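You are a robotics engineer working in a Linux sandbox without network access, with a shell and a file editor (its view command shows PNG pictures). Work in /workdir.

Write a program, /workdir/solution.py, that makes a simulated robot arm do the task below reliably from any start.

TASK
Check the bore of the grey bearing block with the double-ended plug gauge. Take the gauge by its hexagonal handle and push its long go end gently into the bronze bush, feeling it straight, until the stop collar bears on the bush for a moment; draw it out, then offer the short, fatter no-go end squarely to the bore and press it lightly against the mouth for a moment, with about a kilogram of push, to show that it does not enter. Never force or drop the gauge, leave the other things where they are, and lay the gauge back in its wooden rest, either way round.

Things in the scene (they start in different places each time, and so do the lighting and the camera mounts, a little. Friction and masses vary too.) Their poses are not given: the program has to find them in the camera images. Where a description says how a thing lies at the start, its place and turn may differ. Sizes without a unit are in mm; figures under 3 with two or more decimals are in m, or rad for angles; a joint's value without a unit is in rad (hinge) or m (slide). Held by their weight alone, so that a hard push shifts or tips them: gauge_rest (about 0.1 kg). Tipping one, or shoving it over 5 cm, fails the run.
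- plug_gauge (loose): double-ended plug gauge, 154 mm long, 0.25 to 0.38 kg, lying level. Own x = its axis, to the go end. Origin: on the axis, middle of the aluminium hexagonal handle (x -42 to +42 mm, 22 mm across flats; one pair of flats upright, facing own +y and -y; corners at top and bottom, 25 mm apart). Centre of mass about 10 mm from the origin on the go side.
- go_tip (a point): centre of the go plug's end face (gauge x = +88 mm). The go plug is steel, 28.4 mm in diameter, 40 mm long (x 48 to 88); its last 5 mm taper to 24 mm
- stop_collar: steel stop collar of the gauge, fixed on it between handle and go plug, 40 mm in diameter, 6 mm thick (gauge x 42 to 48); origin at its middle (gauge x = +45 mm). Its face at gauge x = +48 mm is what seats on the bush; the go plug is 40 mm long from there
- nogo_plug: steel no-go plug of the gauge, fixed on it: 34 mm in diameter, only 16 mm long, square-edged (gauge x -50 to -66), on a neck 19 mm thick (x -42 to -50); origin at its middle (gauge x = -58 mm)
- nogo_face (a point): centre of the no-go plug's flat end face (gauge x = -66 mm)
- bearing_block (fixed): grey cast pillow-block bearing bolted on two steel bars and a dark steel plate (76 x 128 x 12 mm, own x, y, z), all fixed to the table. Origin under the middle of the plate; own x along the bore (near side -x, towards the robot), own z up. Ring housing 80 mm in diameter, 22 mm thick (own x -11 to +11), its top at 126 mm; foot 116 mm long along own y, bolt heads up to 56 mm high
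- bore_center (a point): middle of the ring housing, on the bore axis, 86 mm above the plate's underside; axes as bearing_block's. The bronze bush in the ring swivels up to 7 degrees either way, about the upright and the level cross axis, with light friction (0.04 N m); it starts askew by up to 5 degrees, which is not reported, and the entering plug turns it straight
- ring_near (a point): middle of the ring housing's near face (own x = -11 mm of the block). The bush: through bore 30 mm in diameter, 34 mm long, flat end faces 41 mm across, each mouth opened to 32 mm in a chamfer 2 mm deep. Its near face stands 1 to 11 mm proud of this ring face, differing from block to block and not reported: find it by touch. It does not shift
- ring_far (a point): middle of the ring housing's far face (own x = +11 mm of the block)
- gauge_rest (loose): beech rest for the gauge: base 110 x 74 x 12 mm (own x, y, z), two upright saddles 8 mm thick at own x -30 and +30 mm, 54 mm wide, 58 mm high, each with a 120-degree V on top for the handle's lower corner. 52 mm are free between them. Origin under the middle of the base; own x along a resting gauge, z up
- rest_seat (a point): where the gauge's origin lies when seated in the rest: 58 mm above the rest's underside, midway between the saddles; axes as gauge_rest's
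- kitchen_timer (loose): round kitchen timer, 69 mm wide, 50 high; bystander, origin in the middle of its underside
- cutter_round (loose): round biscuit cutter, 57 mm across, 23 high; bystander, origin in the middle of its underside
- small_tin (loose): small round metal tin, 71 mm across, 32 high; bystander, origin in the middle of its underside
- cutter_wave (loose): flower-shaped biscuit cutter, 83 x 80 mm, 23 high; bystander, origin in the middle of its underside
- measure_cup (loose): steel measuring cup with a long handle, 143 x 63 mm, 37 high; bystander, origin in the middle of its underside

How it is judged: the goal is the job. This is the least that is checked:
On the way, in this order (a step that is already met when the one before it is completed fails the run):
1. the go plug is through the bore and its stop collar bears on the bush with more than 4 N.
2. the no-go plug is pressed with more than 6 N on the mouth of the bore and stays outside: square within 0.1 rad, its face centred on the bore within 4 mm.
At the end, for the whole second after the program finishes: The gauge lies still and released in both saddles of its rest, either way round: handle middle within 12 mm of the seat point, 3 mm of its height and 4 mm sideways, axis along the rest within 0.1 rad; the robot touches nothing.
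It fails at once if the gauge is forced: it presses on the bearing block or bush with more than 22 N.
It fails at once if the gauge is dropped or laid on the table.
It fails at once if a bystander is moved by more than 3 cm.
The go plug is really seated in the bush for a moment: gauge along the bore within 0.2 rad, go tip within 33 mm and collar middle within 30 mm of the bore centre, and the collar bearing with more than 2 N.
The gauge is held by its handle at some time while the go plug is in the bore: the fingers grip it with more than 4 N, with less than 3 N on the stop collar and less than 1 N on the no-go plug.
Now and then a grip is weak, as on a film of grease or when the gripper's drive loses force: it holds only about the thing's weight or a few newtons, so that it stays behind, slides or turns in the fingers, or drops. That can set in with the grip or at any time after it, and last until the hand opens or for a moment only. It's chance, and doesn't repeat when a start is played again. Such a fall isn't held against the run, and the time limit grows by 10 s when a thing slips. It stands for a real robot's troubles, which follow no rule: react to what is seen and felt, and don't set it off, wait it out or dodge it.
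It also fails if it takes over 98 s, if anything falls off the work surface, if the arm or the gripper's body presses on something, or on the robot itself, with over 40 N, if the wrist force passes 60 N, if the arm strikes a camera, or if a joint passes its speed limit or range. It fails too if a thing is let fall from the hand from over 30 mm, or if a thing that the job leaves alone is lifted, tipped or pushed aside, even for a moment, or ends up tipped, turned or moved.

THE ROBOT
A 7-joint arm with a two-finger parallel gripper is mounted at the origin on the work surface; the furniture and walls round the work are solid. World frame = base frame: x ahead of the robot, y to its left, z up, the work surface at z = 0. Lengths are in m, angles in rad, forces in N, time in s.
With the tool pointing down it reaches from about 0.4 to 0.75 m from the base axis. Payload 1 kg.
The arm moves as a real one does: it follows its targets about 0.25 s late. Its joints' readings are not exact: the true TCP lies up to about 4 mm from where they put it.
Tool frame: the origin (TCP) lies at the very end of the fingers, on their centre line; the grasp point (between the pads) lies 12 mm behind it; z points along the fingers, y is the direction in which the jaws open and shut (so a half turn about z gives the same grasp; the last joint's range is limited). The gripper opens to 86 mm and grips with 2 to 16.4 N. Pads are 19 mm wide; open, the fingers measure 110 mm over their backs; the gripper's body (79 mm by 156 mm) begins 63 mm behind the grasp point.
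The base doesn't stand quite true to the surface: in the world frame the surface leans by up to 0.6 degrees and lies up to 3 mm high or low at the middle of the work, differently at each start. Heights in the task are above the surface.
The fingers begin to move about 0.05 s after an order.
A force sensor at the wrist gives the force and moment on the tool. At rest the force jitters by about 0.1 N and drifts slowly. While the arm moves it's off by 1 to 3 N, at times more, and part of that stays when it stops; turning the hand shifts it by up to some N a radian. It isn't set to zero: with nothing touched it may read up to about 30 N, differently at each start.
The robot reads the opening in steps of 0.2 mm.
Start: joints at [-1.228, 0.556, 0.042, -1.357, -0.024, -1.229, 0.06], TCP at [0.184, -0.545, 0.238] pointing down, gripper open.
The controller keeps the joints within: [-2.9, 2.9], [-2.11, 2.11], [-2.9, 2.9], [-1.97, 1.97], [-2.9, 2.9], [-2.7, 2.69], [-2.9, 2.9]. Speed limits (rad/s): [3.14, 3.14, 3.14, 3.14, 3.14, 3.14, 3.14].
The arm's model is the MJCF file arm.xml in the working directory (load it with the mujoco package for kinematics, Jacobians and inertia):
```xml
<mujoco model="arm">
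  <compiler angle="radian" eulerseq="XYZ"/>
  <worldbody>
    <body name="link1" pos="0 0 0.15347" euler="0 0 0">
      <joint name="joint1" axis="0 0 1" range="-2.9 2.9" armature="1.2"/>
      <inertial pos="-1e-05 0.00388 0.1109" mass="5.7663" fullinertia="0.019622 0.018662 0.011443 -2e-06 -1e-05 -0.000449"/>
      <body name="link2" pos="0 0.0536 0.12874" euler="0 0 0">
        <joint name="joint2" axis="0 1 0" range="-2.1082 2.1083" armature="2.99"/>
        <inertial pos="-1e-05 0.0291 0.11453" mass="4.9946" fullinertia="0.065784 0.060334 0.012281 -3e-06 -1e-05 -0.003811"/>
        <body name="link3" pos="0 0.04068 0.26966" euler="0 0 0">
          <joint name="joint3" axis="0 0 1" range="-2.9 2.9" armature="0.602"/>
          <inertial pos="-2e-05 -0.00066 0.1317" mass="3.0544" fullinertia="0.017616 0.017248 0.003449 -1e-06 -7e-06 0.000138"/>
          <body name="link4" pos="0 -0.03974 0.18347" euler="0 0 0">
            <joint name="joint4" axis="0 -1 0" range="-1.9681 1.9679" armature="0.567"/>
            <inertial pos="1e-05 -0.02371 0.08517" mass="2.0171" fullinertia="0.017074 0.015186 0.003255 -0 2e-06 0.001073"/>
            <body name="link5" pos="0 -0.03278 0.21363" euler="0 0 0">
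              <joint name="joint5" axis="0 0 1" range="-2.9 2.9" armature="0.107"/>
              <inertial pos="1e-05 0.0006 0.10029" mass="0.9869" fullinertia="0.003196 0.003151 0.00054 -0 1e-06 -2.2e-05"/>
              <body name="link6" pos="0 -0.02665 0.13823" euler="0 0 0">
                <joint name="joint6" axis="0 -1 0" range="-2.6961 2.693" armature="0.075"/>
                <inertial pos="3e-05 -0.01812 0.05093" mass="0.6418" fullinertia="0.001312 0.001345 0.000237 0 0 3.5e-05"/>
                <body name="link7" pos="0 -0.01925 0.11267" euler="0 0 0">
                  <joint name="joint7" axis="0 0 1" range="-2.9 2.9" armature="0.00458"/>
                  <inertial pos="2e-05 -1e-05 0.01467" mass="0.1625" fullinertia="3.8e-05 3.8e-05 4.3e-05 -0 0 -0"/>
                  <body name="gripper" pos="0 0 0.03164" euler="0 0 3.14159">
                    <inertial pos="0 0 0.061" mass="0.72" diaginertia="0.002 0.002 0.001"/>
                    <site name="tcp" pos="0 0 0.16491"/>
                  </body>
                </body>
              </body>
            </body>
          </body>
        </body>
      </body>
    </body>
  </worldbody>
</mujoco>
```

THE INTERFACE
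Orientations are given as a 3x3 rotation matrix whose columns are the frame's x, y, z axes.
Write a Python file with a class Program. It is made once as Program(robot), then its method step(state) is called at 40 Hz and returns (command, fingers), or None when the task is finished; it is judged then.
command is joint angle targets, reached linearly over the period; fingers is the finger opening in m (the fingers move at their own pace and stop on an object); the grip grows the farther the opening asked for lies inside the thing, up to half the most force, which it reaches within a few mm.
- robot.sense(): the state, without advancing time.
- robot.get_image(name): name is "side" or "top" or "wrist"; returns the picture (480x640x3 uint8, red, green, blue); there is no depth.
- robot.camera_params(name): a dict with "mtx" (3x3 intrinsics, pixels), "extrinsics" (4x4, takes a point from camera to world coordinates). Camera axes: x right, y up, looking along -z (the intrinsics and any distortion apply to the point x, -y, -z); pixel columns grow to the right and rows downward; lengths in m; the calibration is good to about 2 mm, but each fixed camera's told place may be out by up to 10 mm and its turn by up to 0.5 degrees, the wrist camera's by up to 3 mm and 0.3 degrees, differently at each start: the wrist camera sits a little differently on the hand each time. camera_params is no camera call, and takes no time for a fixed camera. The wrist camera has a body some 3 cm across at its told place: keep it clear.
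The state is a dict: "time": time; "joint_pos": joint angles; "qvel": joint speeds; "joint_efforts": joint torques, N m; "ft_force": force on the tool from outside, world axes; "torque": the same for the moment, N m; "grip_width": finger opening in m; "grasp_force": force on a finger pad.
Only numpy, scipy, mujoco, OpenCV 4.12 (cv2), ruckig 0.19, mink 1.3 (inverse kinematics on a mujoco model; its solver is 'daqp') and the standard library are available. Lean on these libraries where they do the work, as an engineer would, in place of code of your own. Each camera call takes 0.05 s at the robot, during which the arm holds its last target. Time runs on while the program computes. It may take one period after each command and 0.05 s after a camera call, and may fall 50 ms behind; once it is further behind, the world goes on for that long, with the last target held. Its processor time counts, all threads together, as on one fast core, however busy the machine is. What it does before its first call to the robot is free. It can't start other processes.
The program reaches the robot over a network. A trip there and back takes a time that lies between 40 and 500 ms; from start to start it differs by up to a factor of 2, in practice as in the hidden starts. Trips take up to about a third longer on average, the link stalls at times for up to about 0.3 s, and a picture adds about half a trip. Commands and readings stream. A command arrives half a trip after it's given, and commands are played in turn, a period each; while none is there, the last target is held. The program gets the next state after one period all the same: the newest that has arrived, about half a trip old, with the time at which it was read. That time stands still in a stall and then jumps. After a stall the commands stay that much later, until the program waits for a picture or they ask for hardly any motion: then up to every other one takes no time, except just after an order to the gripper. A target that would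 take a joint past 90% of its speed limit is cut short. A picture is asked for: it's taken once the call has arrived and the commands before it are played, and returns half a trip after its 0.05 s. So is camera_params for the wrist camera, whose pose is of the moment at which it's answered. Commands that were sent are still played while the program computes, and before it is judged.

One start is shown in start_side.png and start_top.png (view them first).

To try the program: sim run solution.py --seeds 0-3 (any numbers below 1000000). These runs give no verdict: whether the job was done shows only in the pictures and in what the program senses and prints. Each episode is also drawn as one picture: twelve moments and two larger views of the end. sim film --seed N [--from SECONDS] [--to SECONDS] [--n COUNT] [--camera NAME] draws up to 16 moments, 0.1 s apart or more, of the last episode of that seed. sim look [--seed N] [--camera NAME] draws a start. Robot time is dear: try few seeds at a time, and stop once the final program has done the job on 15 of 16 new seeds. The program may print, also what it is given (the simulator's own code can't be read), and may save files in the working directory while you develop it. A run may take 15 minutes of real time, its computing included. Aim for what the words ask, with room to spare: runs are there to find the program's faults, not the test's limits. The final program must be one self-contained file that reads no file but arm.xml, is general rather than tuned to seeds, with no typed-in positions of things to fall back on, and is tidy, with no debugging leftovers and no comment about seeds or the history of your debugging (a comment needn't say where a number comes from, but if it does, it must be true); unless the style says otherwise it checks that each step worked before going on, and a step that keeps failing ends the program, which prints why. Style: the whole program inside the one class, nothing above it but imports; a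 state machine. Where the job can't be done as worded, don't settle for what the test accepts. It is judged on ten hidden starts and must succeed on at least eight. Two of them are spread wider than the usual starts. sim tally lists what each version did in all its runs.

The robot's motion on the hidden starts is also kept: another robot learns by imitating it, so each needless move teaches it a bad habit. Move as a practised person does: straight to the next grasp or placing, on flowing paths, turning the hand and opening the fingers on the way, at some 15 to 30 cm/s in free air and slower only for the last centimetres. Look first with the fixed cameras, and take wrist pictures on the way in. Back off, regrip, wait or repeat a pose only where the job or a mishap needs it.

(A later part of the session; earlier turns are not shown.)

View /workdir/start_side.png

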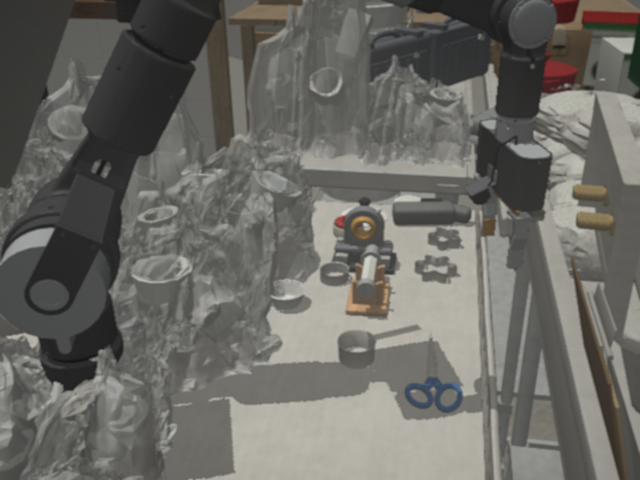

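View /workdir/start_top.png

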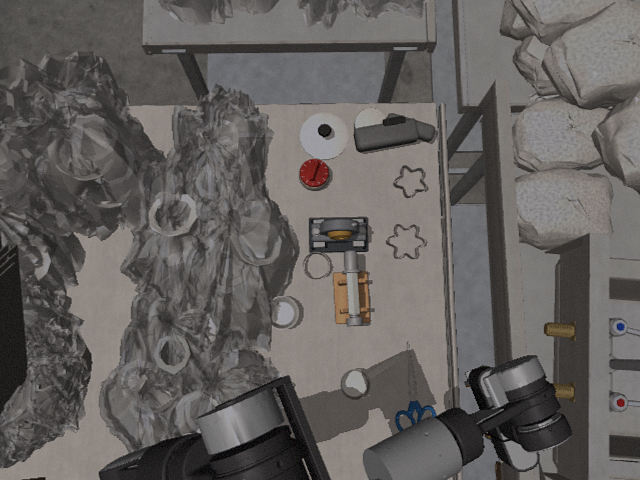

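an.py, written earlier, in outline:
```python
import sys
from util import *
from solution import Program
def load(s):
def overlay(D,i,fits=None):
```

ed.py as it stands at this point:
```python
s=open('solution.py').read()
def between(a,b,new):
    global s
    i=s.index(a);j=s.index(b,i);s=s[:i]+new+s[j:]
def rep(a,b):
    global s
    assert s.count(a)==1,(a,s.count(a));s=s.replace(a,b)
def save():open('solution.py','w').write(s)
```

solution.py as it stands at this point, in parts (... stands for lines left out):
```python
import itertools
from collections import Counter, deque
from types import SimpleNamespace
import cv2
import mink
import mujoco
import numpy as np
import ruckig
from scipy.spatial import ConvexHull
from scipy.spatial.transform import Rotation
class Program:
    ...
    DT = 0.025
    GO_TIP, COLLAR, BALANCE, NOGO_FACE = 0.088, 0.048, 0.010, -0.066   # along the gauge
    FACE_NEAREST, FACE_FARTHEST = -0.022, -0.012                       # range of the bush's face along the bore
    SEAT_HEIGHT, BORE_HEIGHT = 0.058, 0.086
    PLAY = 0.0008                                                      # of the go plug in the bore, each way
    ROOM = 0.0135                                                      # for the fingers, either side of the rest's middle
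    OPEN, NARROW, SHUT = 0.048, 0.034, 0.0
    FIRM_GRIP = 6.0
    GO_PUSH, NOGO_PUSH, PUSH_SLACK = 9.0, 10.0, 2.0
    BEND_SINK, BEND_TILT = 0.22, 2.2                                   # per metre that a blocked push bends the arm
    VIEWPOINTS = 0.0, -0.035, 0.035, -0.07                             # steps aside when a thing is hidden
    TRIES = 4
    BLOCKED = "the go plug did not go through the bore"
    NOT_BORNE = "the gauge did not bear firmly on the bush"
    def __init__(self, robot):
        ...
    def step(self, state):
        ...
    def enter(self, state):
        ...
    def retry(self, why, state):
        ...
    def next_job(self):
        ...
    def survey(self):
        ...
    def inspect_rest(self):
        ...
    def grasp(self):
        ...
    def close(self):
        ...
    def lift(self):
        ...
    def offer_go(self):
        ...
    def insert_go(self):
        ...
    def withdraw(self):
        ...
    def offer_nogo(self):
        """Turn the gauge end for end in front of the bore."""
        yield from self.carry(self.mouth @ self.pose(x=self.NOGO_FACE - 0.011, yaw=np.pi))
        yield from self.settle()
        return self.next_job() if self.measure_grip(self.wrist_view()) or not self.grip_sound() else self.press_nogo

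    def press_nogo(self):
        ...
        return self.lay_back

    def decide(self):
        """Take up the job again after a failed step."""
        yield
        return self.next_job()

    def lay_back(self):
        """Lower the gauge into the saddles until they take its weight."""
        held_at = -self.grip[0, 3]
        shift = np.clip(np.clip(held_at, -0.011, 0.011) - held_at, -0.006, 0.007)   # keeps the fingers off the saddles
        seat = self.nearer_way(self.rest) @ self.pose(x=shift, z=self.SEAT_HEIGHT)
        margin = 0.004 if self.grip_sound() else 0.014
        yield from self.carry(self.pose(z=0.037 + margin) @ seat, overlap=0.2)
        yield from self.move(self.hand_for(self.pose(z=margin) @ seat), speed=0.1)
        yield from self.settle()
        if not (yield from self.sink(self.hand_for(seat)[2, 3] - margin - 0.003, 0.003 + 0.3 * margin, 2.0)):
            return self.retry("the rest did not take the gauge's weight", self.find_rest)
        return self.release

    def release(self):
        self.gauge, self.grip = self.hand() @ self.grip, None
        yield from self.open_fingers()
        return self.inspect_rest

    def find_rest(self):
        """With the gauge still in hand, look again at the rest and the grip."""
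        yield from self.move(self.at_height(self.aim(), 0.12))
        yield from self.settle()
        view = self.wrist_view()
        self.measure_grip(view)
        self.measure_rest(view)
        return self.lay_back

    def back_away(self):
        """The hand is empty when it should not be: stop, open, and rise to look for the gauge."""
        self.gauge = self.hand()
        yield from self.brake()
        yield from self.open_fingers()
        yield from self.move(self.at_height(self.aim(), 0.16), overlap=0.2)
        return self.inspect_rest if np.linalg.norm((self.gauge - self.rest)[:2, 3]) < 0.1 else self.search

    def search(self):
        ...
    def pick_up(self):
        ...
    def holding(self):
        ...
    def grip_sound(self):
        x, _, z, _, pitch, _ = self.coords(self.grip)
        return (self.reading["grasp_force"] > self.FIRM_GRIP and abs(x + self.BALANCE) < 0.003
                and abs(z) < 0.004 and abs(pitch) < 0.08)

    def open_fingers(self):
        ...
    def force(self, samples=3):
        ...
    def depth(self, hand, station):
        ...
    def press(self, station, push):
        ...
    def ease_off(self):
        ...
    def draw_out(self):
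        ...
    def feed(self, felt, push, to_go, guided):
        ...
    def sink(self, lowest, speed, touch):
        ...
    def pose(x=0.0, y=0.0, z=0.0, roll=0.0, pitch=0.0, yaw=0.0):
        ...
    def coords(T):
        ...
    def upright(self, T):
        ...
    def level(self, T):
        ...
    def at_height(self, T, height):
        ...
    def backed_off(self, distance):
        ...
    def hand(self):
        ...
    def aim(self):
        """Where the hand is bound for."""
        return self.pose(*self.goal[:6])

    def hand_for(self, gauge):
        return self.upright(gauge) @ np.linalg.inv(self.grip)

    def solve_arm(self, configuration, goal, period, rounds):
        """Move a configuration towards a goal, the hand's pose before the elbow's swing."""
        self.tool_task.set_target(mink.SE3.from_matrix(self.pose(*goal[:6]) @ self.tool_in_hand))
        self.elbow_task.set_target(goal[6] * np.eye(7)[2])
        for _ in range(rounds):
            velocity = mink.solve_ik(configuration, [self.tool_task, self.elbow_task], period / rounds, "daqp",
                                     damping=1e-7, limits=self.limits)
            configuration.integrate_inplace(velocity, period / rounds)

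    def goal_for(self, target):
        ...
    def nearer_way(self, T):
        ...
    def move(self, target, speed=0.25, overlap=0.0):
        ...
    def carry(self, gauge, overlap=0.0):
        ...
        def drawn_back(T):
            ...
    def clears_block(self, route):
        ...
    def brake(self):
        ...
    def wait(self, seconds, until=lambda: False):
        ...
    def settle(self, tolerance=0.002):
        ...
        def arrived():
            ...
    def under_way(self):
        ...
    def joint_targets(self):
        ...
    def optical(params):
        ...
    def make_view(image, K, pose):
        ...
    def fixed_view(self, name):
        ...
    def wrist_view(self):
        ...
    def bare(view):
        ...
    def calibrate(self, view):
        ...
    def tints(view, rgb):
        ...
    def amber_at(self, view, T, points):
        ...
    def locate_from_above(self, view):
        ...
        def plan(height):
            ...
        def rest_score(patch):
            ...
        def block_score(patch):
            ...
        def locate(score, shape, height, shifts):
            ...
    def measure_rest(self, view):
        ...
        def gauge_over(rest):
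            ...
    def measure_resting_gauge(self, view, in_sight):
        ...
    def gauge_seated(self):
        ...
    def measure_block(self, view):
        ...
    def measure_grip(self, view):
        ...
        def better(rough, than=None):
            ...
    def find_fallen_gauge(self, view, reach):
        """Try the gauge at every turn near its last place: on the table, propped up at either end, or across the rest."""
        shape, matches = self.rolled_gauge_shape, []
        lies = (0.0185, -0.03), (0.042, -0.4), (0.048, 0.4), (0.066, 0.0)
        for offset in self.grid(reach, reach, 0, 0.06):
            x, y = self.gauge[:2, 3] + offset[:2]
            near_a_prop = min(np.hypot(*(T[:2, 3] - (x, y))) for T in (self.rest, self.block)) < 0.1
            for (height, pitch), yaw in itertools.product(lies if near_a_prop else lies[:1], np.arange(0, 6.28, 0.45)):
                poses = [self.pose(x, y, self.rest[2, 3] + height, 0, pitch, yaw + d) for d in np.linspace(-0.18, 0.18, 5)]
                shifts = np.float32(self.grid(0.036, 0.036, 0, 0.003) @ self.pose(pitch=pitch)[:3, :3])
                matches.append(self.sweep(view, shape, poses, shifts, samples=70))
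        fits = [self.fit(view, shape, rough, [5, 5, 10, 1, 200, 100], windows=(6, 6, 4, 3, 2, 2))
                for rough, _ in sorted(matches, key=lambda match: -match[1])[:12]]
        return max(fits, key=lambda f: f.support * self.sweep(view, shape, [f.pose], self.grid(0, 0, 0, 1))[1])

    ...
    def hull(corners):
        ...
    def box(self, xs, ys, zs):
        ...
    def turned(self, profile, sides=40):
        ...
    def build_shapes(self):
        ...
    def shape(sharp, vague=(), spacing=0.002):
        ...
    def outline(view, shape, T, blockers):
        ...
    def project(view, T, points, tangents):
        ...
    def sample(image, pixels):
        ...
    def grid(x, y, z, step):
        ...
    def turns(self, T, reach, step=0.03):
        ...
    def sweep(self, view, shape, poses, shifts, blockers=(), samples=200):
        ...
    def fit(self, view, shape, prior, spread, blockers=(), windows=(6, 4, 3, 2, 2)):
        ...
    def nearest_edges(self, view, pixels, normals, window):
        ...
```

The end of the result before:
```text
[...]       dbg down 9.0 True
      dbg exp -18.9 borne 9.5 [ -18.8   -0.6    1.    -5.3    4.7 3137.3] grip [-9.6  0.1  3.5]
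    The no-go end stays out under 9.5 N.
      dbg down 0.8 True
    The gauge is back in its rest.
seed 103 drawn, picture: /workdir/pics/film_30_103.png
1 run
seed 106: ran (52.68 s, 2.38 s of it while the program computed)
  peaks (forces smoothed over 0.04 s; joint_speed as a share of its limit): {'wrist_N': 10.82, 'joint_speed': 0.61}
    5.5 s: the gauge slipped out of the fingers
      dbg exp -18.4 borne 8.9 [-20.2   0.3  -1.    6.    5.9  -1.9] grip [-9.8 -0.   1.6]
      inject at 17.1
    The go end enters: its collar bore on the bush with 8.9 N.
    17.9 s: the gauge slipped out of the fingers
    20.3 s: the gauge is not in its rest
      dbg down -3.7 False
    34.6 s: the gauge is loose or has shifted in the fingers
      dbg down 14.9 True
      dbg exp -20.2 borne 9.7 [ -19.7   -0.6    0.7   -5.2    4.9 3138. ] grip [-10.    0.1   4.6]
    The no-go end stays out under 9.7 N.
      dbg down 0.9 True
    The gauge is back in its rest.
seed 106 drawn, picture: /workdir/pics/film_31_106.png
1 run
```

```bash
cd /workdir; for s in 103 106; do python an.py $s | grep -v -e survey | awk '{k=$1; if($3!="rest_shape"&&$3!="block_shape"&&$3!="pads"&&$4>b[k]){b[k]=$4;l[k]=$0}} END{for(k in l)print l[k]}' | sort -n; done; python -c "
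from an import *
O=[]
for s,I in ((103,(3,4,6,7)),(106,(2,5,7,8))):
  D=load(s);O+=[overlay(D,i,[f for f in D['fits'] if sum(g[0]==i for g in D['fits'])==1]) for i in I]
D=load(104);O.append(overlay(D,len(D['views'])-1,[]))
cv2.imwrite('s.png',tile(O))"; python an.py 106 3 9 >/dev/null
```

View /workdir/s.png

View /workdir/t.png

```text
1 inspect_rest gauge_shape 0.77 [ 444.5 -267.2   55.7   -1.4    2.5   79.9] [ -3.3 -17.8 -64.6  -1.2   2.4 -16.7]
2 offer_go gauge_shape 0.79 [ 491.9 -294.6  117.7   -1.4    9.5  213.5] [-9.9 -0.   0.9 -0.   8.9  0.1]
3 withdraw gauge_shape 0.70 [ 493.4 -294.5   75.4    0.4 -105.9  197.1] [ -14.6   -0.2  -10.2    0.1 -104.7   -1.8]
5 search rolled_gauge_shape 0.84 [ 475.2 -270.6   38.9   33.8  345.1 -166.5] [  75.4   -6.  -148.    33.3  344.7 -247.3]
6 search rolled_gauge_shape 0.87 [ 475.7 -269.6   35.4    3.   335.  -173.3] [   0.9    0.9 -112.4    2.3  334.7   -7.8]
7 offer_nogo gauge_shape 0.78 [  520.1  -290.3    88.4    -0.2    -0.7 -2943.3] [-11.2   0.1   4.1  -0.    4.2   1.4]
8 inspect_rest gauge_shape 0.71 [ 401.5 -257.8   55.9   -3.6    3.9 2980.7] [ -1.3  -0.4 -61.1  -3.4   5.1   8.7]
9 offer_nogo gauge_shape 0.84 [  519.5  -289.3    84.7    -0.9     7.6 -2944.5] [-9.5 -0.1  0.6 -0.   9.6  0. ]
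10 press_nogo gauge_shape 0.85 [  530.5  -287.8    84.7    -5.4    14.8 -2947.9] [-9.4 -0.1  0.6 -0.  17.1  0. ]
11 inspect_rest gauge_shape 0.70 [ 402.  -258.    56.3   -4.9    4.5 2978.2] [ -1.    0.5 -60.8  -4.6   5.6  -4.6]
1 inspect_rest gauge_shape 0.71 [ 444.  -379.9   57.7    2.3   -2.2 -203. ] [ -0.9   5.1 -62.5   2.5  -2.3 -13.1]
2 inspect_rest gauge_shape 0.76 [ 440.9 -376.2   57.3    2.7   -0.3 -210.1] [ -5.7   2.9 -62.    3.2  -0.4 -11.2]
3 offer_go gauge_shape 0.82 [ 484.8 -375.   118.8    0.8    3.2  -31. ] [-9.3  0.1  0.3  0.   4.   1.1]
4 withdraw gauge_shape 0.24 [ 536.5 -377.5   83.8   -0.   -72.4  -39.3] [ 39.6  -0.4  -1.4   0.  -69.8  -1.1]
5 inspect_rest gauge_shape 0.32 [ 450.4 -377.7   56.7    3.4   42.8 -199.9] [  7.6   0.4 -62.5   3.7  43.3   6.6]
6 search rolled_gauge_shape 0.90 [ 498.7 -382.2   49.1    8.3  285.5   21.1] [  42.5   -6.8 -139.2    7.5  285.1   59.6]
7 search rolled_gauge_shape 0.91 [ 498.4 -381.9   44.     7.4  282.9   17.9] [  -0.2    0.2 -105.6    7.5  283.2   -3.3]
8 offer_nogo gauge_shape 0.79 [ 505.6 -376.3   93.2    0.7   44.6 3103.7] [-6.1 -0.2  5.8  0.  43.   0.6]
9 inspect_rest gauge_shape 0.75 [ 441.7 -374.1   58.4   -5.7   16.7 2998.6] [ -0.9  -1.3 -59.8  -5.3  17.9  62.6]
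10 offer_nogo gauge_shape 0.82 [ 509.8 -376.5   86.8   -0.6   13.6 3103.2] [-10.1  -0.    0.7  -0.   11.9   1.1]
11 press_nogo gauge_shape 0.82 [ 521.4 -377.3   86.5   -5.4   20.8 3101.6] [-10.   -0.    0.8  -0.   20.    2. ]
12 inspect_rest gauge_shape 0.75 [ 438.1 -372.9   57.7   -6.6    4.8 3004.5] [ -0.8  -0.1 -61.4  -6.1   5.8   5.4]
```

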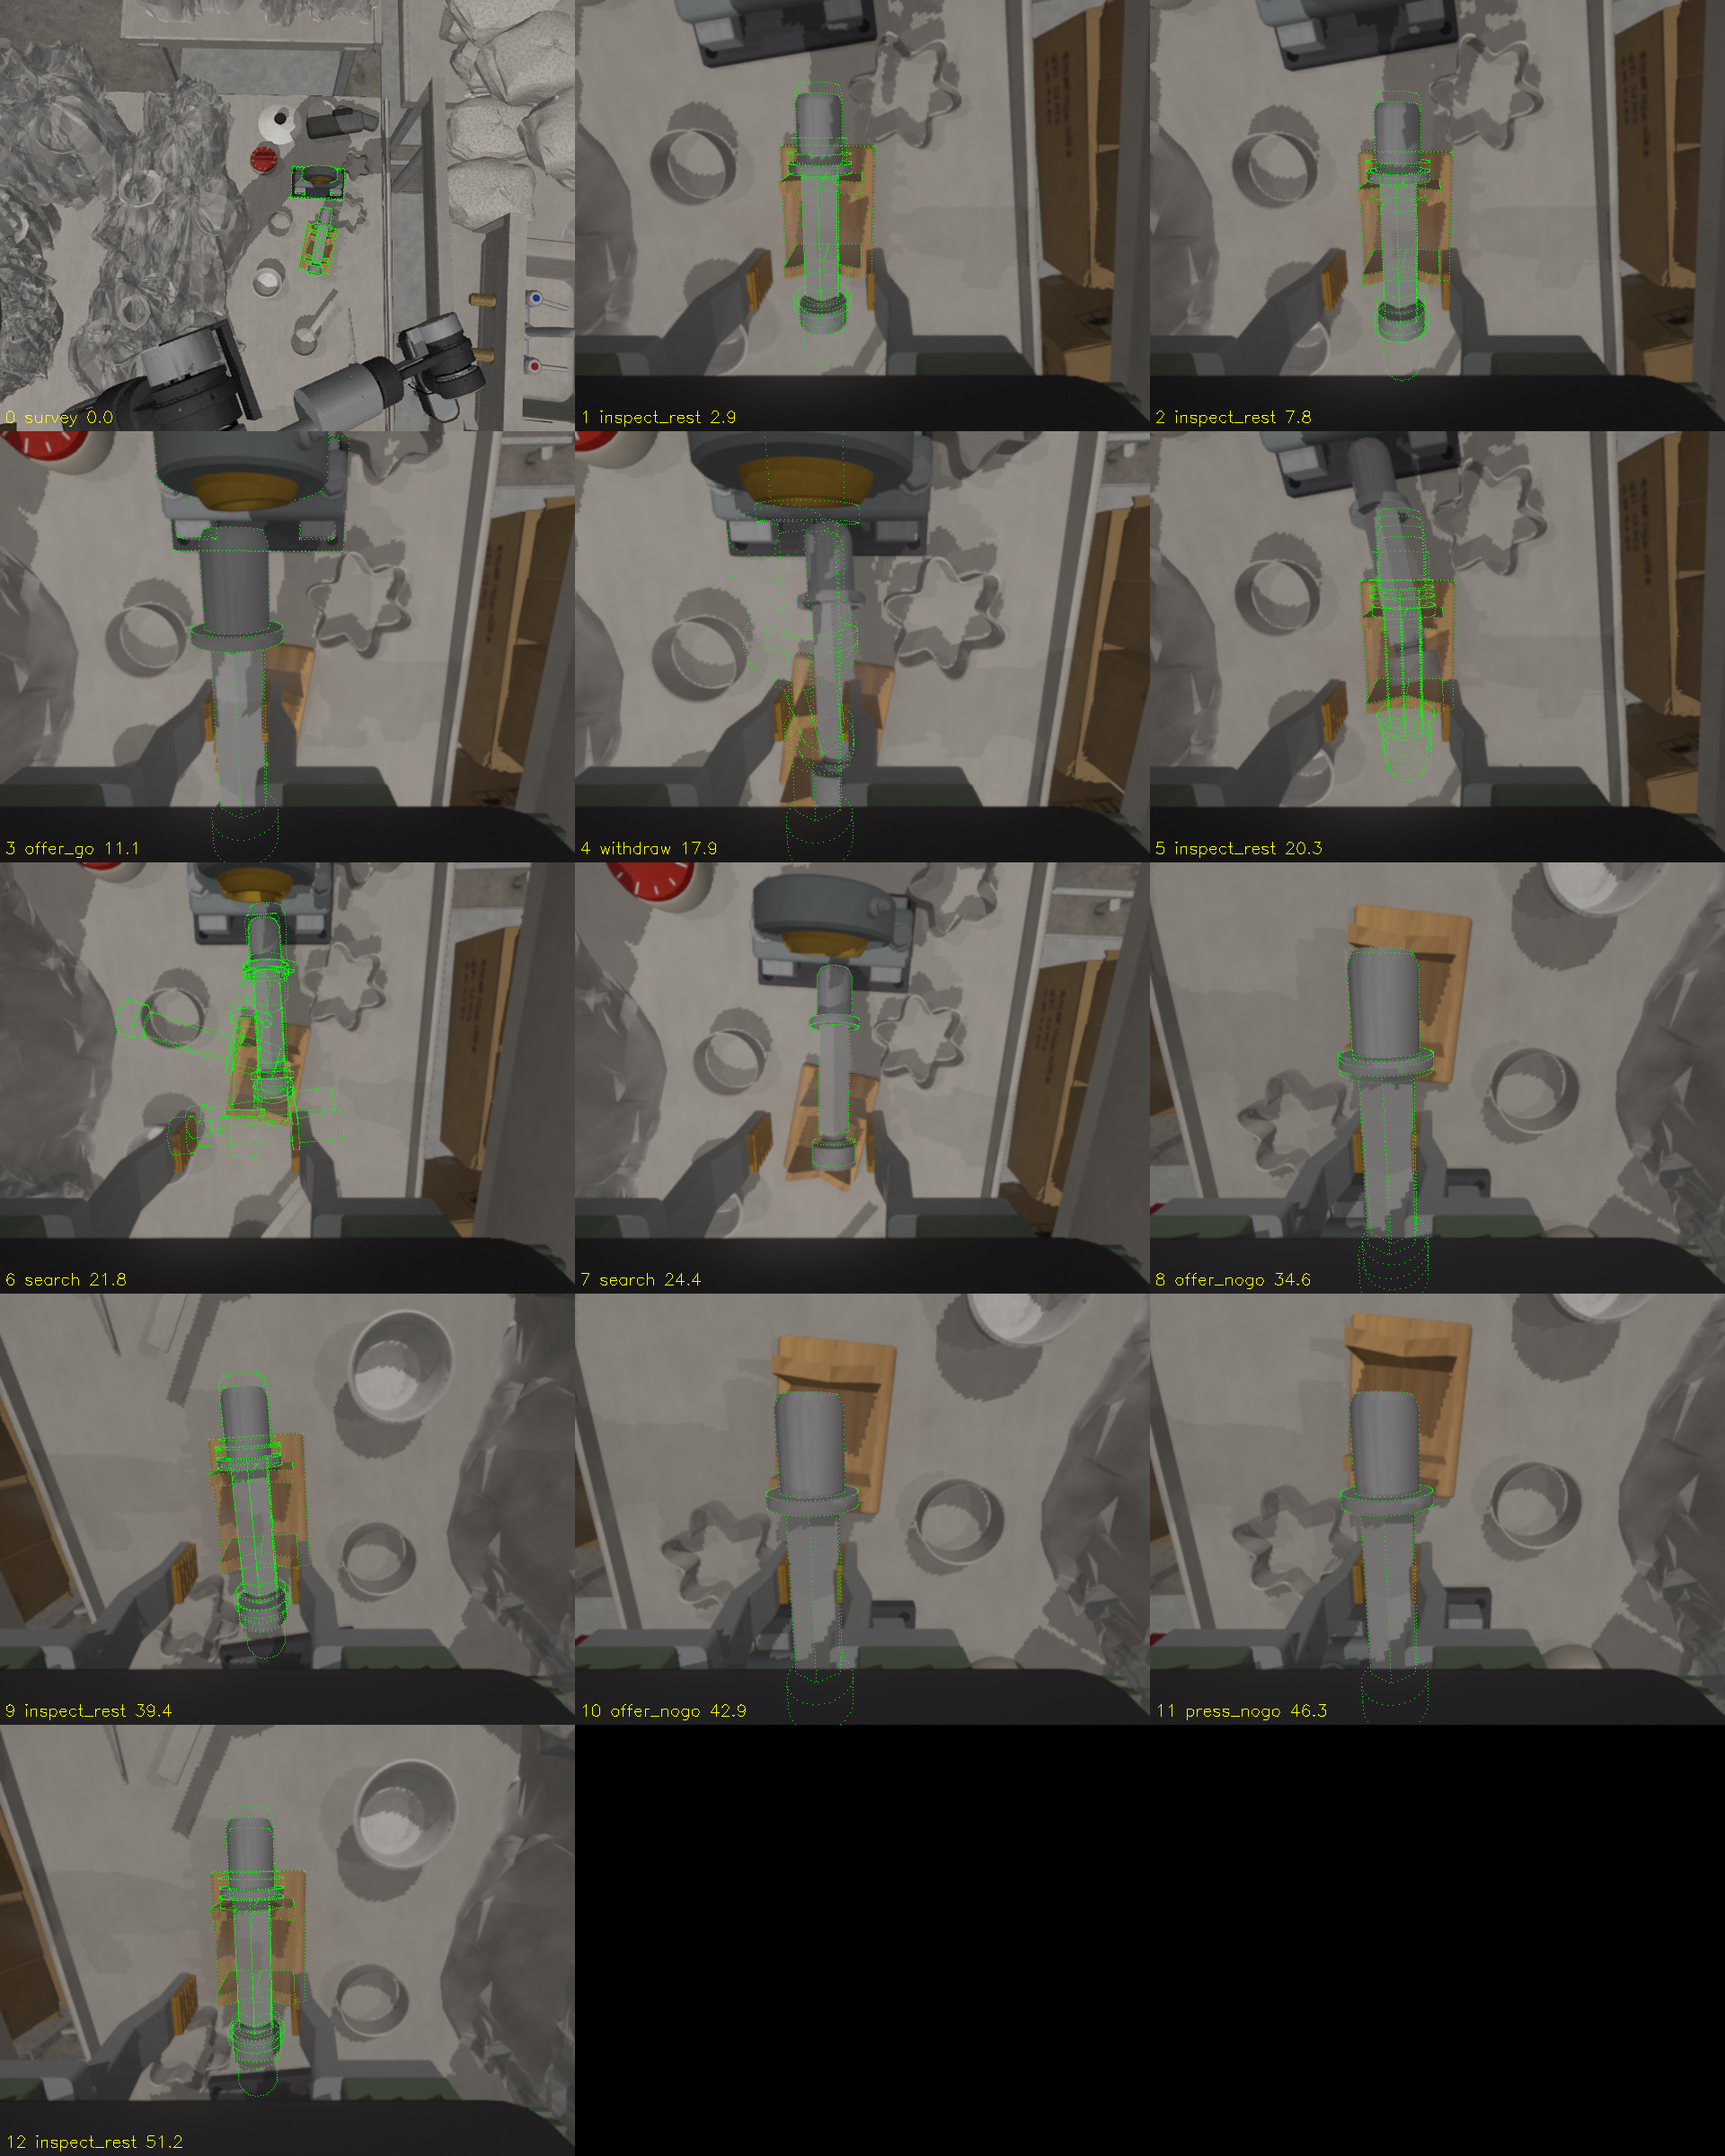

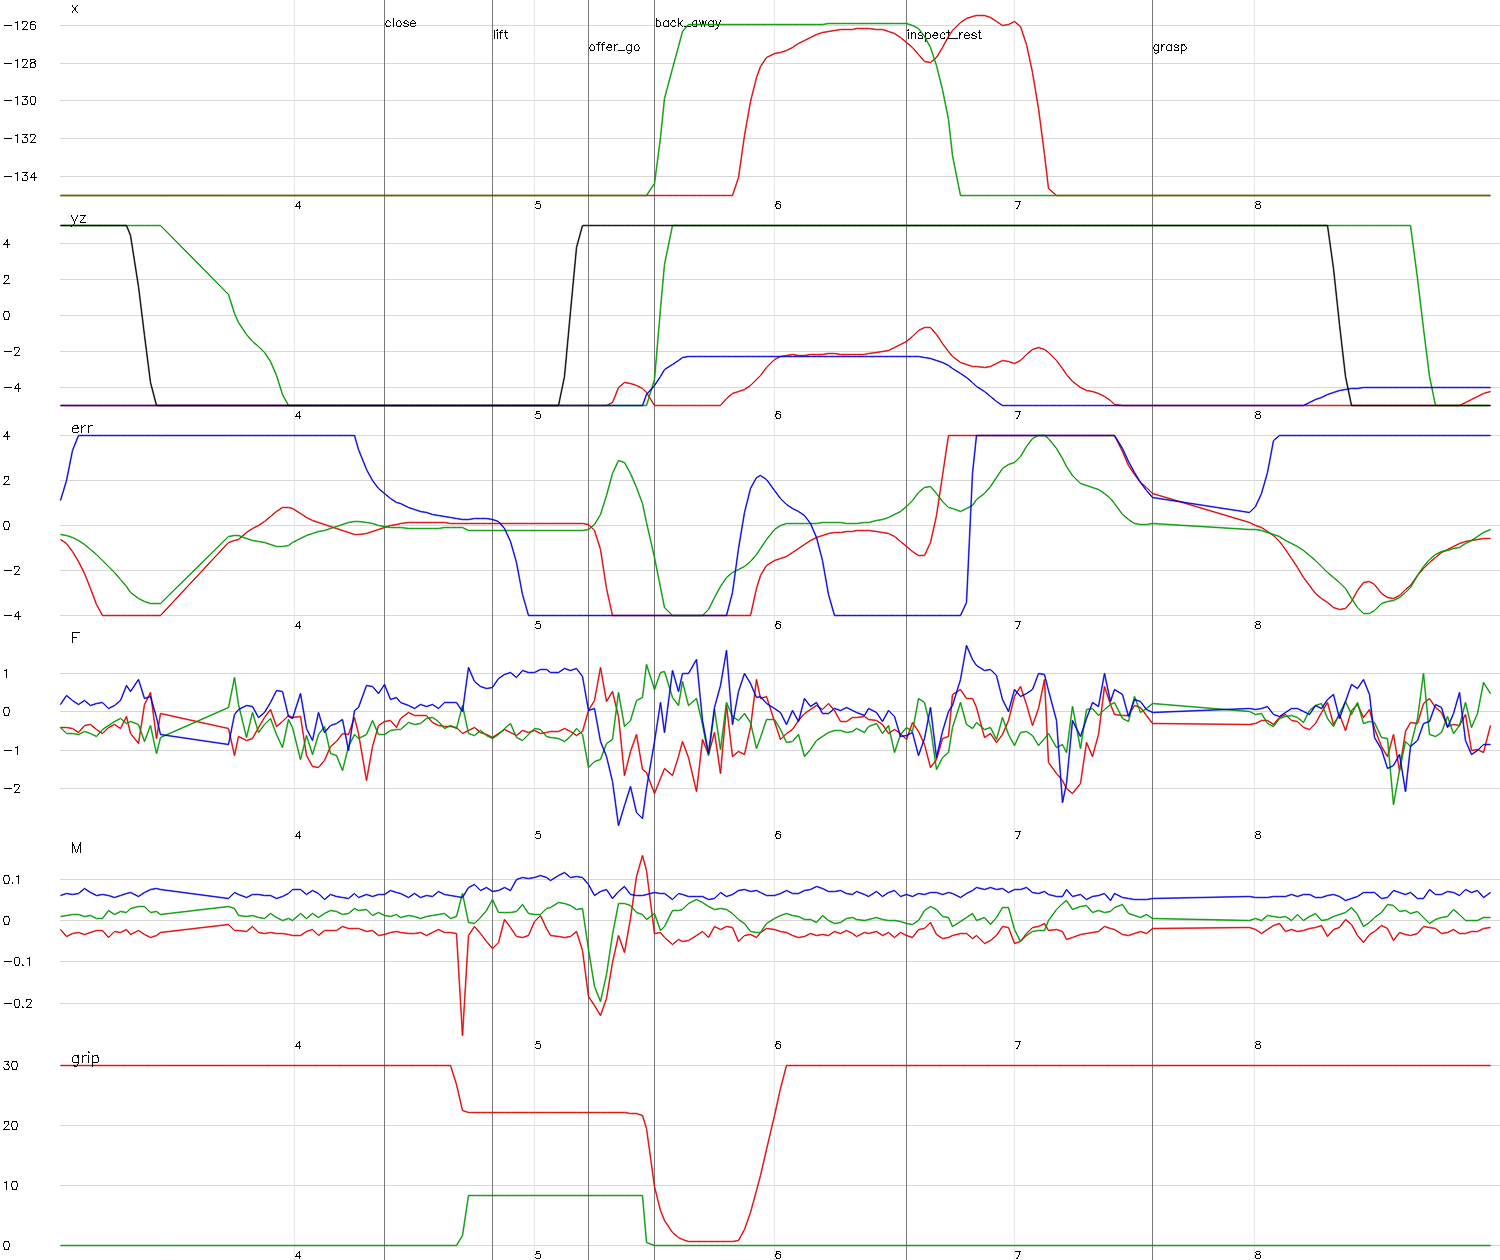

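```bash
cd /workdir; cat > e9.py <<'E'
from ed import *
between('    def lay_back','    def back_away','''    def lay_back(self):
        """Lower the gauge into the saddles until they take its weight."""
        if self.setbacks:   # after a mishap the gauge may hang low, and the rest may have been shoved
            yield from self.move(self.at_height(self.aim(), 0.115), overlap=0.25)
            yield from self.carry(self.pose(z=0.05) @ self.seat())
            yield from self.settle()
            view = self.wrist_view()
            self.measure_grip(view)
            self.measure_rest(view)
        seat, margin = self.seat(), 0.004 if self.grip_sound() else 0.014
        yield from self.carry(self.pose(z=0.042) @ seat, overlap=0.2)
        yield from self.move(self.hand_for(self.pose(z=margin) @ seat), speed=0.1)
        yield from self.settle()
        if not (yield from self.sink(self.hand_for(seat)[2, 3] - margin - 0.003, 0.003 + 0.3 * margin, 2.0)):
            return self.retry("the rest did not take the gauge's weight", self.lay_back)
        return self.release

    def release(self):
        """Let go of the seated gauge."""
        self.gauge, self.grip = self.hand() @ self.grip, None
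        yield from self.open_fingers()
        return self.inspect_rest

''')
rep('''    def solve_arm''','''    def seat(self):
        """Where to lay the gauge: a little along the rest if the fingers would otherwise meet a saddle."""
        held_at = -self.grip[0, 3]
        shift = np.clip(np.clip(held_at, -0.011, 0.011) - held_at, -0.006, 0.007)
        return self.nearer_way(self.rest) @ self.pose(x=shift, z=self.SEAT_HEIGHT)

    def solve_arm''')
rep("and abs(z) < 0.004 and abs(pitch)","and -0.004 < z < 0.007 and abs(pitch)")
rep('''        return self.upright(gauge) @ np.linalg.inv(self.grip)
''','''        """The hand pose that puts the held gauge at a pose, as nearly as a modest tilt of the hand allows."""
        hand = self.coords(self.upright(gauge) @ np.linalg.inv(self.grip))
        hand[4] = np.clip(hand[4], -0.5, 0.5)
        return self.pose(*hand)
''')
rep('''        return self.next_job() if self.measure_grip(self.wrist_view()) or not self.grip_sound() else self.press_nogo
''','''        if self.measure_grip(self.wrist_view()):
            return self.retry("the gauge shifted during the turn", self.decide)
        return self.press_nogo if self.grip_sound() else self.next_job()
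''')
rep("lies = (0.0185, -0.03), (0.042, -0.4), (0.048, 0.4), (0.066, 0.0)","lies = (0.0185, -0.03), (0.042, -0.35), (0.045, 0.35), (0.068, -0.05)   # height and pitch")
rep("or across the rest.","or off the table.")
save()
E
python e9.py; sed -n 1,420p solution.py; awk 'length>122{print FILENAME": "FNR": "length}' solution.py; wc -l solution.py
```

```text
import itertools
from collections import Counter, deque
from types import SimpleNamespace

import cv2
import mink
import mujoco
import numpy as np
import ruckig
from scipy.spatial import ConvexHull
from scipy.spatial.transform import Rotation


class Program:
    """Checks a bearing's bore with a double-ended plug gauge.

    A state machine: each state is a generator that yields once per control period and returns the next state.
    Poses are 4x4 matrices. The hand frame lies at the grasp point, x along the tool's x and z back up the
    fingers; the block's frame lies at the bore centre. Shapes are drawn in mm, all else is in m, rad, N and s.
    """

    DT = 0.025
    GO_TIP, COLLAR, BALANCE, NOGO_FACE = 0.088, 0.048, 0.010, -0.066   # along the gauge
    FACE_NEAREST, FACE_FARTHEST = -0.022, -0.012                       # range of the bush's face along the bore
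    SEAT_HEIGHT, BORE_HEIGHT = 0.058, 0.086
    PLAY = 0.0008                                                      # of the go plug in the bore, each way
    ROOM = 0.0135                                                      # for the fingers, either side of the rest's middle
    OPEN, NARROW, SHUT = 0.048, 0.034, 0.0
    FIRM_GRIP = 6.0
    GO_PUSH, NOGO_PUSH, PUSH_SLACK = 9.0, 10.0, 2.0
    BEND_SINK, BEND_TILT = 0.22, 2.2                                   # per metre that a blocked push bends the arm
    VIEWPOINTS = 0.0, -0.035, 0.035, -0.07                             # steps aside when a thing is hidden
    TRIES = 4
    BLOCKED = "the go plug did not go through the bore"
    NOT_BORNE = "the gauge did not bear firmly on the bush"

    def __init__(self, robot):
        self.robot = robot
        self.model = mujoco.MjModel.from_xml_path("arm.xml")
        self.commanded, self.measured, self.planned = (mink.Configuration(self.model) for _ in range(3))
        self.tool_task = mink.FrameTask("tcp", "site", position_cost=1.0, orientation_cost=0.3)
        self.elbow_task = mink.PostureTask(self.model, cost=0.003 * np.eye(7)[2])
        self.limits = [mink.ConfigurationLimit(self.model, gain=0.5, min_distance_from_limits=0.035),
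                       mink.VelocityLimit(self.model, {f"joint{i + 1}": 2.4 for i in range(7)})]
        self.tool_in_hand = self.pose(z=-0.012, roll=np.pi)
        self.build_shapes()

        self.reading = None
        self.fresh = True           # false while the link stalls
        self.forces = deque(maxlen=8)
        self.goal = None            # x, y, z, roll, pitch, yaw of the hand, and the elbow's swing (joint 3)
        self.strokes = []           # moves still under way towards the goal
        self.fingers = self.OPEN
        self.lens = self.mount = None
        self.calibrated = False
        self.rest = self.block = self.gauge = None
        self.top_bias = None        # how far off the top camera placed the rest
        self.grip = None            # the gauge in the hand frame, while it is held
        self.face = None            # the bush's face along the bore: first as seen, then as felt
        self.mouth = None           # its pose, once the collar has borne on it
        self.unbent = None          # the hand's turn before the last press
        self.borne = 0.0            # the force of the last press
        self.go_done = self.nogo_done = False
        self.setbacks = Counter()
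        self.given_up = False
        self.enter(self.survey)

    def step(self, state):
        self.fresh = self.reading is None or state["time"] > self.reading["time"]
        self.reading = state
        if self.fresh:
            self.forces.append(state["ft_force"])
        if self.grip is not None and not self.holding():
            self.grip = None
            self.enter(self.retry("the gauge slipped out of the fingers", self.back_away))
        while self.state is not None:
            try:
                next(self.running)
                return self.joint_targets(), self.fingers
            except StopIteration as finished:
                self.enter(finished.value)
        return None

    def enter(self, state):
        self.state, self.running = state, state and state()

    def retry(self, why, state):
        """Go on with the given state. If the same thing keeps failing, end, but put a held gauge away first."""
        self.setbacks[why] += 1
        print(f"{self.reading['time']:.1f} s: {why}")
        if self.setbacks[why] >= self.TRIES:
            print(f"Giving up: {why}, {self.setbacks[why]} times.")
            if self.grip is None or self.setbacks[why] > self.TRIES:
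                return None
            self.given_up = True
        return state

    def next_job(self):
        """What to do with the gauge in hand."""
        if self.nogo_done or self.given_up:
            return self.lay_back
        if not self.grip_sound():
            return self.retry("the gauge is loose or has shifted in the fingers", self.lay_back)
        return self.offer_nogo if self.go_done else self.offer_go

    # ------------------------------------------------------------------ states

    def survey(self):
        """Find the rest and the block roughly with the top camera."""
        top = self.fixed_view("top")
        wrist = self.robot.camera_params("wrist")
        self.reading = self.robot.sense()
        self.lens, self.mount = wrist["mtx"], np.linalg.solve(self.hand(), self.optical(wrist))
        self.commanded.update(self.reading["joint_pos"])
        self.goal = np.r_[self.coords(self.hand()), self.reading["joint_pos"][2]]
        self.rest, self.block = self.locate_from_above(top)
        yield
        if self.block is None:
            return self.retry("the top camera does not show both the rest and the block", self.survey)
        self.gauge = self.rest @ self.pose(z=self.SEAT_HEIGHT)
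        return self.inspect_rest

    def inspect_rest(self):
        """Stand over the rest and see how the gauge lies in it: before a grasp, and as the last check."""
        unseen = "the wrist camera does not show the rest"
        self.rest = self.nearer_way(self.rest)
        yield from self.move(self.level(self.rest) @ self.pose(y=self.VIEWPOINTS[self.setbacks[unseen]], z=0.12))
        yield from self.settle()
        view = self.wrist_view()
        if not self.calibrated:
            self.calibrate(view)
        in_sight = self.measure_rest(view)
        if not in_sight:
            return self.retry(unseen, self.inspect_rest)
        if not self.measure_resting_gauge(view, in_sight):
            return self.retry("the gauge is not in its rest", self.search)
        if not (self.nogo_done or self.given_up):
            return self.grasp
        if not self.gauge_seated():
            return self.retry("the gauge lies badly in its rest", self.grasp)
        print("The gauge is back in its rest." if self.nogo_done else "The gauge is put away; the check is unfinished.")
        return None

    def grasp(self):
        """Come down round the handle at the gauge's centre of mass, as far as the saddles allow."""
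        middle = np.linalg.solve(self.gauge, self.rest @ [0, 0, self.SEAT_HEIGHT, 1])[0]
        target = self.upright(self.gauge @ self.pose(x=np.clip(self.BALANCE, middle - self.ROOM, middle + self.ROOM)))
        yield from self.move(target @ self.pose(z=0.028), overlap=0.3)
        yield from self.move(target, speed=0.08)
        yield from self.settle(0.0015)
        return self.close

    def close(self):
        """Shut the fingers and feel that they hold the handle firmly."""
        self.fingers = self.SHUT
        yield from self.wait(1.0, self.holding)
        yield from self.wait(0.15)
        if not self.holding():
            return self.retry("the fingers missed the handle", self.back_away)
        if self.reading["grasp_force"] < self.FIRM_GRIP:
            yield from self.open_fingers()
            return self.retry("the fingers closed weakly", self.close)
        x, _, z, _, pitch, _ = self.coords(np.linalg.solve(self.hand(), self.upright(self.gauge)))
        self.grip = self.pose(x=x, z=z, pitch=pitch)
        return self.lift

    def lift(self):
        """Raise the gauge clear of the saddles; one that fell at the block is first freed from that."""
        tip = np.linalg.solve(self.block, self.aim() @ self.grip @ [self.GO_TIP, 0, 0, 1])[:3]
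        if (abs(tip) < [0.032, 0.012, 0.012]).all():
            yield from self.move(self.hand_for(self.block @ self.pose(x=tip[0] - 0.002 - self.GO_TIP)), speed=0.015)
            yield from self.draw_out()
        else:
            under_bush = (abs(tip[:2]) < [0.035, 0.055]).all()
            yield from self.move(self.at_height(self.backed_off(0.03 * under_bush), 0.105), overlap=0.25)
        return self.next_job()

    def offer_go(self):
        """Carry the gauge to the front of the block, and measure both in one picture."""
        unseen = "the wrist camera does not show the block"
        aside = self.VIEWPOINTS[(self.setbacks[unseen] + self.setbacks[self.BLOCKED]) % len(self.VIEWPOINTS)]
        yield from self.carry(self.block @ self.pose(x=self.FACE_NEAREST - 0.012 - self.GO_TIP, y=aside, z=0.033))
        yield from self.settle()
        view = self.wrist_view()
        self.measure_grip(view)
        if not self.measure_block(view):
            return self.retry(unseen, self.decide)
        return self.insert_go if self.grip_sound() else self.next_job()

    def insert_go(self):
        """Feel the go plug into the bush until the collar bears on it."""
        yield from self.move(self.hand_for(self.block @ self.pose(x=self.face - 0.006 - self.GO_TIP)), speed=0.12)
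        yield from self.settle()
        self.borne = yield from self.press(self.COLLAR, self.GO_PUSH)
        return self.withdraw

    def withdraw(self):
        """Draw the go plug out. With the whole gauge in sight again, tell how deep its collar had come."""
        hand = self.hand()
        self.face = min(self.face, max(self.depth(hand, self.COLLAR), self.FACE_NEAREST))
        yield from self.ease_off()
        shifted = yield from self.draw_out()
        depth, y, z, _ = np.linalg.solve(self.block, hand @ self.grip @ [self.COLLAR, 0, 0, 1])
        if depth < self.FACE_NEAREST - 0.003:
            return self.retry(self.BLOCKED, self.decide)
        if self.borne < self.GO_PUSH - self.PUSH_SLACK:
            return self.retry(self.NOT_BORNE, self.decide)
        if not shifted:
            self.face = depth
        off_centre = (not shifted) * ([y, z] - np.clip([y, z], -self.PLAY, self.PLAY))
        self.mouth, self.go_done = self.block @ self.pose(self.face, *off_centre), True
        print(f"The go end enters: its collar bore on the bush with {self.borne:.1f} N.")
        return self.next_job()

    def offer_nogo(self):
        """Turn the gauge end for end in front of the bore."""
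        yield from self.carry(self.mouth @ self.pose(x=self.NOGO_FACE - 0.011, yaw=np.pi))
        yield from self.settle()
        if self.measure_grip(self.wrist_view()):
            return self.retry("the gauge shifted during the turn", self.decide)
        return self.press_nogo if self.grip_sound() else self.next_job()

    def press_nogo(self):
        """Press the no-go plug on the mouth of the bore."""
        self.borne = yield from self.press(self.NOGO_FACE, self.NOGO_PUSH)
        self.measure_grip(self.wrist_view())
        face = np.linalg.solve(self.mouth, self.hand() @ self.grip @ self.pose(x=self.NOGO_FACE))
        yield from self.ease_off()
        yield from self.move(self.backed_off(0.015), speed=0.12, overlap=0.15)
        if self.borne < self.NOGO_PUSH - self.PUSH_SLACK:
            return self.retry(self.NOT_BORNE, self.decide)
        if abs(face[0, 3]) > 0.008 or np.linalg.norm(face[1:3, 3]) > 0.003 or np.linalg.norm(face[1:3, 0]) > 0.06:
            return self.retry("the no-go plug did not stop squarely at the mouth", self.decide)
        self.nogo_done = True
        print(f"The no-go end stays out under {self.borne:.1f} N.")
        return self.lay_back

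    def decide(self):
        """Take up the job again after a failed step."""
        yield
        return self.next_job()

    def lay_back(self):
        """Lower the gauge into the saddles until they take its weight."""
        if self.setbacks:   # after a mishap the gauge may hang low, and the rest may have been shoved
            yield from self.move(self.at_height(self.aim(), 0.115), overlap=0.25)
            yield from self.carry(self.pose(z=0.05) @ self.seat())
            yield from self.settle()
            view = self.wrist_view()
            self.measure_grip(view)
            self.measure_rest(view)
        seat, margin = self.seat(), 0.004 if self.grip_sound() else 0.014
        yield from self.carry(self.pose(z=0.042) @ seat, overlap=0.2)
        yield from self.move(self.hand_for(self.pose(z=margin) @ seat), speed=0.1)
        yield from self.settle()
        if not (yield from self.sink(self.hand_for(seat)[2, 3] - margin - 0.003, 0.003 + 0.3 * margin, 2.0)):
            return self.retry("the rest did not take the gauge's weight", self.lay_back)
        return self.release

    def release(self):
        """Let go of the seated gauge."""
        self.gauge, self.grip = self.hand() @ self.grip, None
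        yield from self.open_fingers()
        return self.inspect_rest

    def back_away(self):
        """The hand is empty when it should not be: stop, open, and rise to look for the gauge."""
        self.gauge = self.hand()
        yield from self.brake()
        yield from self.open_fingers()
        yield from self.move(self.at_height(self.aim(), 0.16), overlap=0.2)
        return self.inspect_rest if np.linalg.norm((self.gauge - self.rest)[:2, 3]) < 0.1 else self.search

    def search(self):
        """Look for a fallen gauge round the place where it was lost, farther each time, and confirm it close up."""
        unseen = "the gauge is nowhere to be seen"
        tries = self.setbacks[unseen]
        yield from self.move(self.at_height(self.level(self.gauge) @ self.pose(x=-0.04), 0.19 + 0.03 * tries))
        yield from self.settle()
        guess = self.find_fallen_gauge(self.bare(self.wrist_view()), min(0.06 * (1 + tries), 0.18))
        if guess.support < 0.5:
            return self.retry(unseen, self.search)
        yield from self.move(self.at_height(self.level(guess.pose), 0.15))
        yield from self.settle()
        view = self.wrist_view()
        rough, _ = self.sweep(view, self.rolled_gauge_shape, self.turns(guess.pose, 0.06), self.grid(0.006, 0.03, 0.01, 0.0015))
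        found = self.fit(view, self.rolled_gauge_shape, rough, [5, 5, 5, 1, 100, 50])
        if found.support < 0.5:
            return self.retry(unseen, self.search)
        self.gauge = found.pose
        return self.pick_up

    def pick_up(self):
        """Feel down round the handle of a fallen gauge, leaning away from the block if that is close."""
        hindered = "something is in the way of the fingers"
        station = (self.BALANCE, 0.029, -0.010, -0.025)[self.setbacks[hindered]]
        target = self.upright(self.gauge @ self.pose(x=station))
        self.fingers = self.NARROW
        x, y = np.linalg.solve(target, self.block)[:2, 3]
        cramped = abs(x) < 0.095 and abs(y) < 0.13
        target = target @ self.pose(roll=0.18 * np.sign(y) * cramped)
        target[2, 3] = max(target[2, 3], self.rest[2, 3] + 0.018)
        yield from self.move(self.pose(z=0.05 if cramped else 0.028) @ target)
        yield from self.settle()
        yield from self.sink(target[2, 3], 0.01, 3.0)
        if self.goal[2] > target[2, 3] + 0.007:
            yield from self.move(self.at_height(self.aim(), 0.16), overlap=0.2)
            return self.retry(hindered, self.search)
        yield from self.settle()
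        return self.close

    # ------------------------------------------------------------------ touch

    def holding(self):
        return 0.017 < self.reading["grip_width"] < 0.027

    def grip_sound(self):
        x, _, z, _, pitch, _ = self.coords(self.grip)
        return (self.reading["grasp_force"] > self.FIRM_GRIP and abs(x + self.BALANCE) < 0.003
                and -0.004 < z < 0.007 and abs(pitch) < 0.08)

    def open_fingers(self):
        self.fingers = self.OPEN
        yield from self.wait(1.5, lambda: self.reading["grip_width"] > self.OPEN - 0.012)

    def force(self, samples=3):
        return np.mean(list(self.forces)[-samples:], axis=0)

    def depth(self, hand, station):
        """How far along the bore a point on the gauge's axis is, for a given hand pose."""
        return np.linalg.solve(self.block, hand @ self.grip @ [station, 0, 0, 1])[0]

    def press(self, station, push):
        """Advance along the bore until the gauge, at `station`, bears on the bush for a moment; returns the force."""
        loads, dwell = deque(maxlen=14), 0.0
        limit = self.face + 0.004 + 0.003 * self.setbacks[self.NOT_BORNE]   # any deeper, the gauge must be sliding
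        self.unbent = self.goal[3:6].copy()
        for tick in range(round(12 / self.DT)):
            if tick < 10:   # the lagging arm has not set off yet, so the sensor still reads its zero
                zero = self.force(8)
            felt = self.block[:3, :3].T @ (self.force() - zero)
            loads.append(-felt[0])
            if self.fresh:
                dwell += self.DT * (loads[-1] > push - 1.5)
                self.feed(felt, push, self.face - self.depth(self.aim(), station), guided=station == self.COLLAR)
            if dwell > 0.6 or self.depth(self.hand(), station) > limit:
                break
            yield
        return np.median(loads)

    def ease_off(self):
        """Take the load off without moving the hand."""
        yield from self.move(self.pose(*self.hand()[:3, 3], *self.unbent), speed=0.03, overlap=0.12)

    def draw_out(self):
        """Back along the bore until the go plug is seen to be clear; returns whether the gauge shifted in the fingers."""
        shifted = False
        while (gap := self.face - self.depth(self.aim(), self.GO_TIP)) < 0.008:
            yield from self.move(self.backed_off(0.013 - gap), speed=0.06)
            yield from self.settle(0.006)
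            shifted |= self.measure_grip(self.wrist_view())
        return shifted

    def feed(self, felt, push, to_go, guided):
        """One period's advance: slower near the bush and under load, giving way sideways if the bore guides."""
        by_distance = np.clip(4 * (to_go - 0.001), 0.006, 0.022)
        by_load = np.interp(-felt[0], [1.5, 3.5, push - 1.5, push, push + 1, push + 6], [0.022, 0.006, 0.003, 0, 0, -0.008])
        advance = min(by_distance, by_load) * self.DT
        give = guided * np.clip(0.0004 * (felt[1:] - np.clip(felt[1:], -0.7, 0.7)), -0.002, 0.002) * self.DT
        self.goal[:3] += self.block[:3, :3] @ np.r_[advance, give]
        if to_go < 0:   # from here the advance only bends the arm, which would sink and tilt the plug
            self.goal[2] += self.BEND_SINK * advance
            self.goal[4] -= self.BEND_TILT * advance * (self.aim()[:3, 0] @ self.block[:3, 0])

    def sink(self, lowest, speed, touch):
        """Lower the hand towards a height; stops and returns True if something pushes back with the force `touch`."""
        for tick in range(round(10 / self.DT)):
            if tick < 8:
                zero = self.force(8)
            if (self.force() - zero)[2] > touch:
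                self.goal[2] = self.hand()[2, 3] - 0.0005
                return True
            if self.goal[2] <= lowest:
                break
            self.goal[2] -= self.fresh * speed * self.DT
            yield
        return False

    # ------------------------------------------------------------------ motion

    @staticmethod
    def pose(x=0.0, y=0.0, z=0.0, roll=0.0, pitch=0.0, yaw=0.0):
        T = np.eye(4)
        T[:3, :3] = Rotation.from_euler("xyz", [roll, pitch, yaw]).as_matrix()
        T[:3, 3] = x, y, z
        return T

    @staticmethod
    def coords(T):
        return np.r_[T[:3, 3], Rotation.from_matrix(T[:3, :3]).as_euler("xyz")]

    def upright(self, T):
        """The same place and x axis, without roll."""
        return self.pose(*(self.coords(T) * [1, 1, 1, 0, 1, 1]))

    def level(self, T):
        return self.pose(*(self.coords(T) * [1, 1, 1, 0, 0, 1]))

    def at_height(self, T, height):
        """The pose moved to a height above the surface."""
        return self.pose(z=self.rest[2, 3] + height - T[2, 3]) @ T

    def backed_off(self, distance):
        return self.pose(*(-distance * self.block[:3, 0])) @ self.aim()

    def hand(self):
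        """Where the joints' readings put the hand."""
        self.measured.update(self.reading["joint_pos"])
        return self.measured.get_transform_frame_to_world("tcp", "site").as_matrix() @ np.linalg.inv(self.tool_in_hand)

solution.py: 286: 128
solution.py: 367: 124
solution.py: 522: 124
solution.py: 602: 125
solution.py: 612: 126
solution.py: 622: 124
solution.py: 677: 124
solution.py: 721: 123
solution.py: 748: 123
solution.py: 758: 124
solution.py: 856: 124
872 solution.py
```

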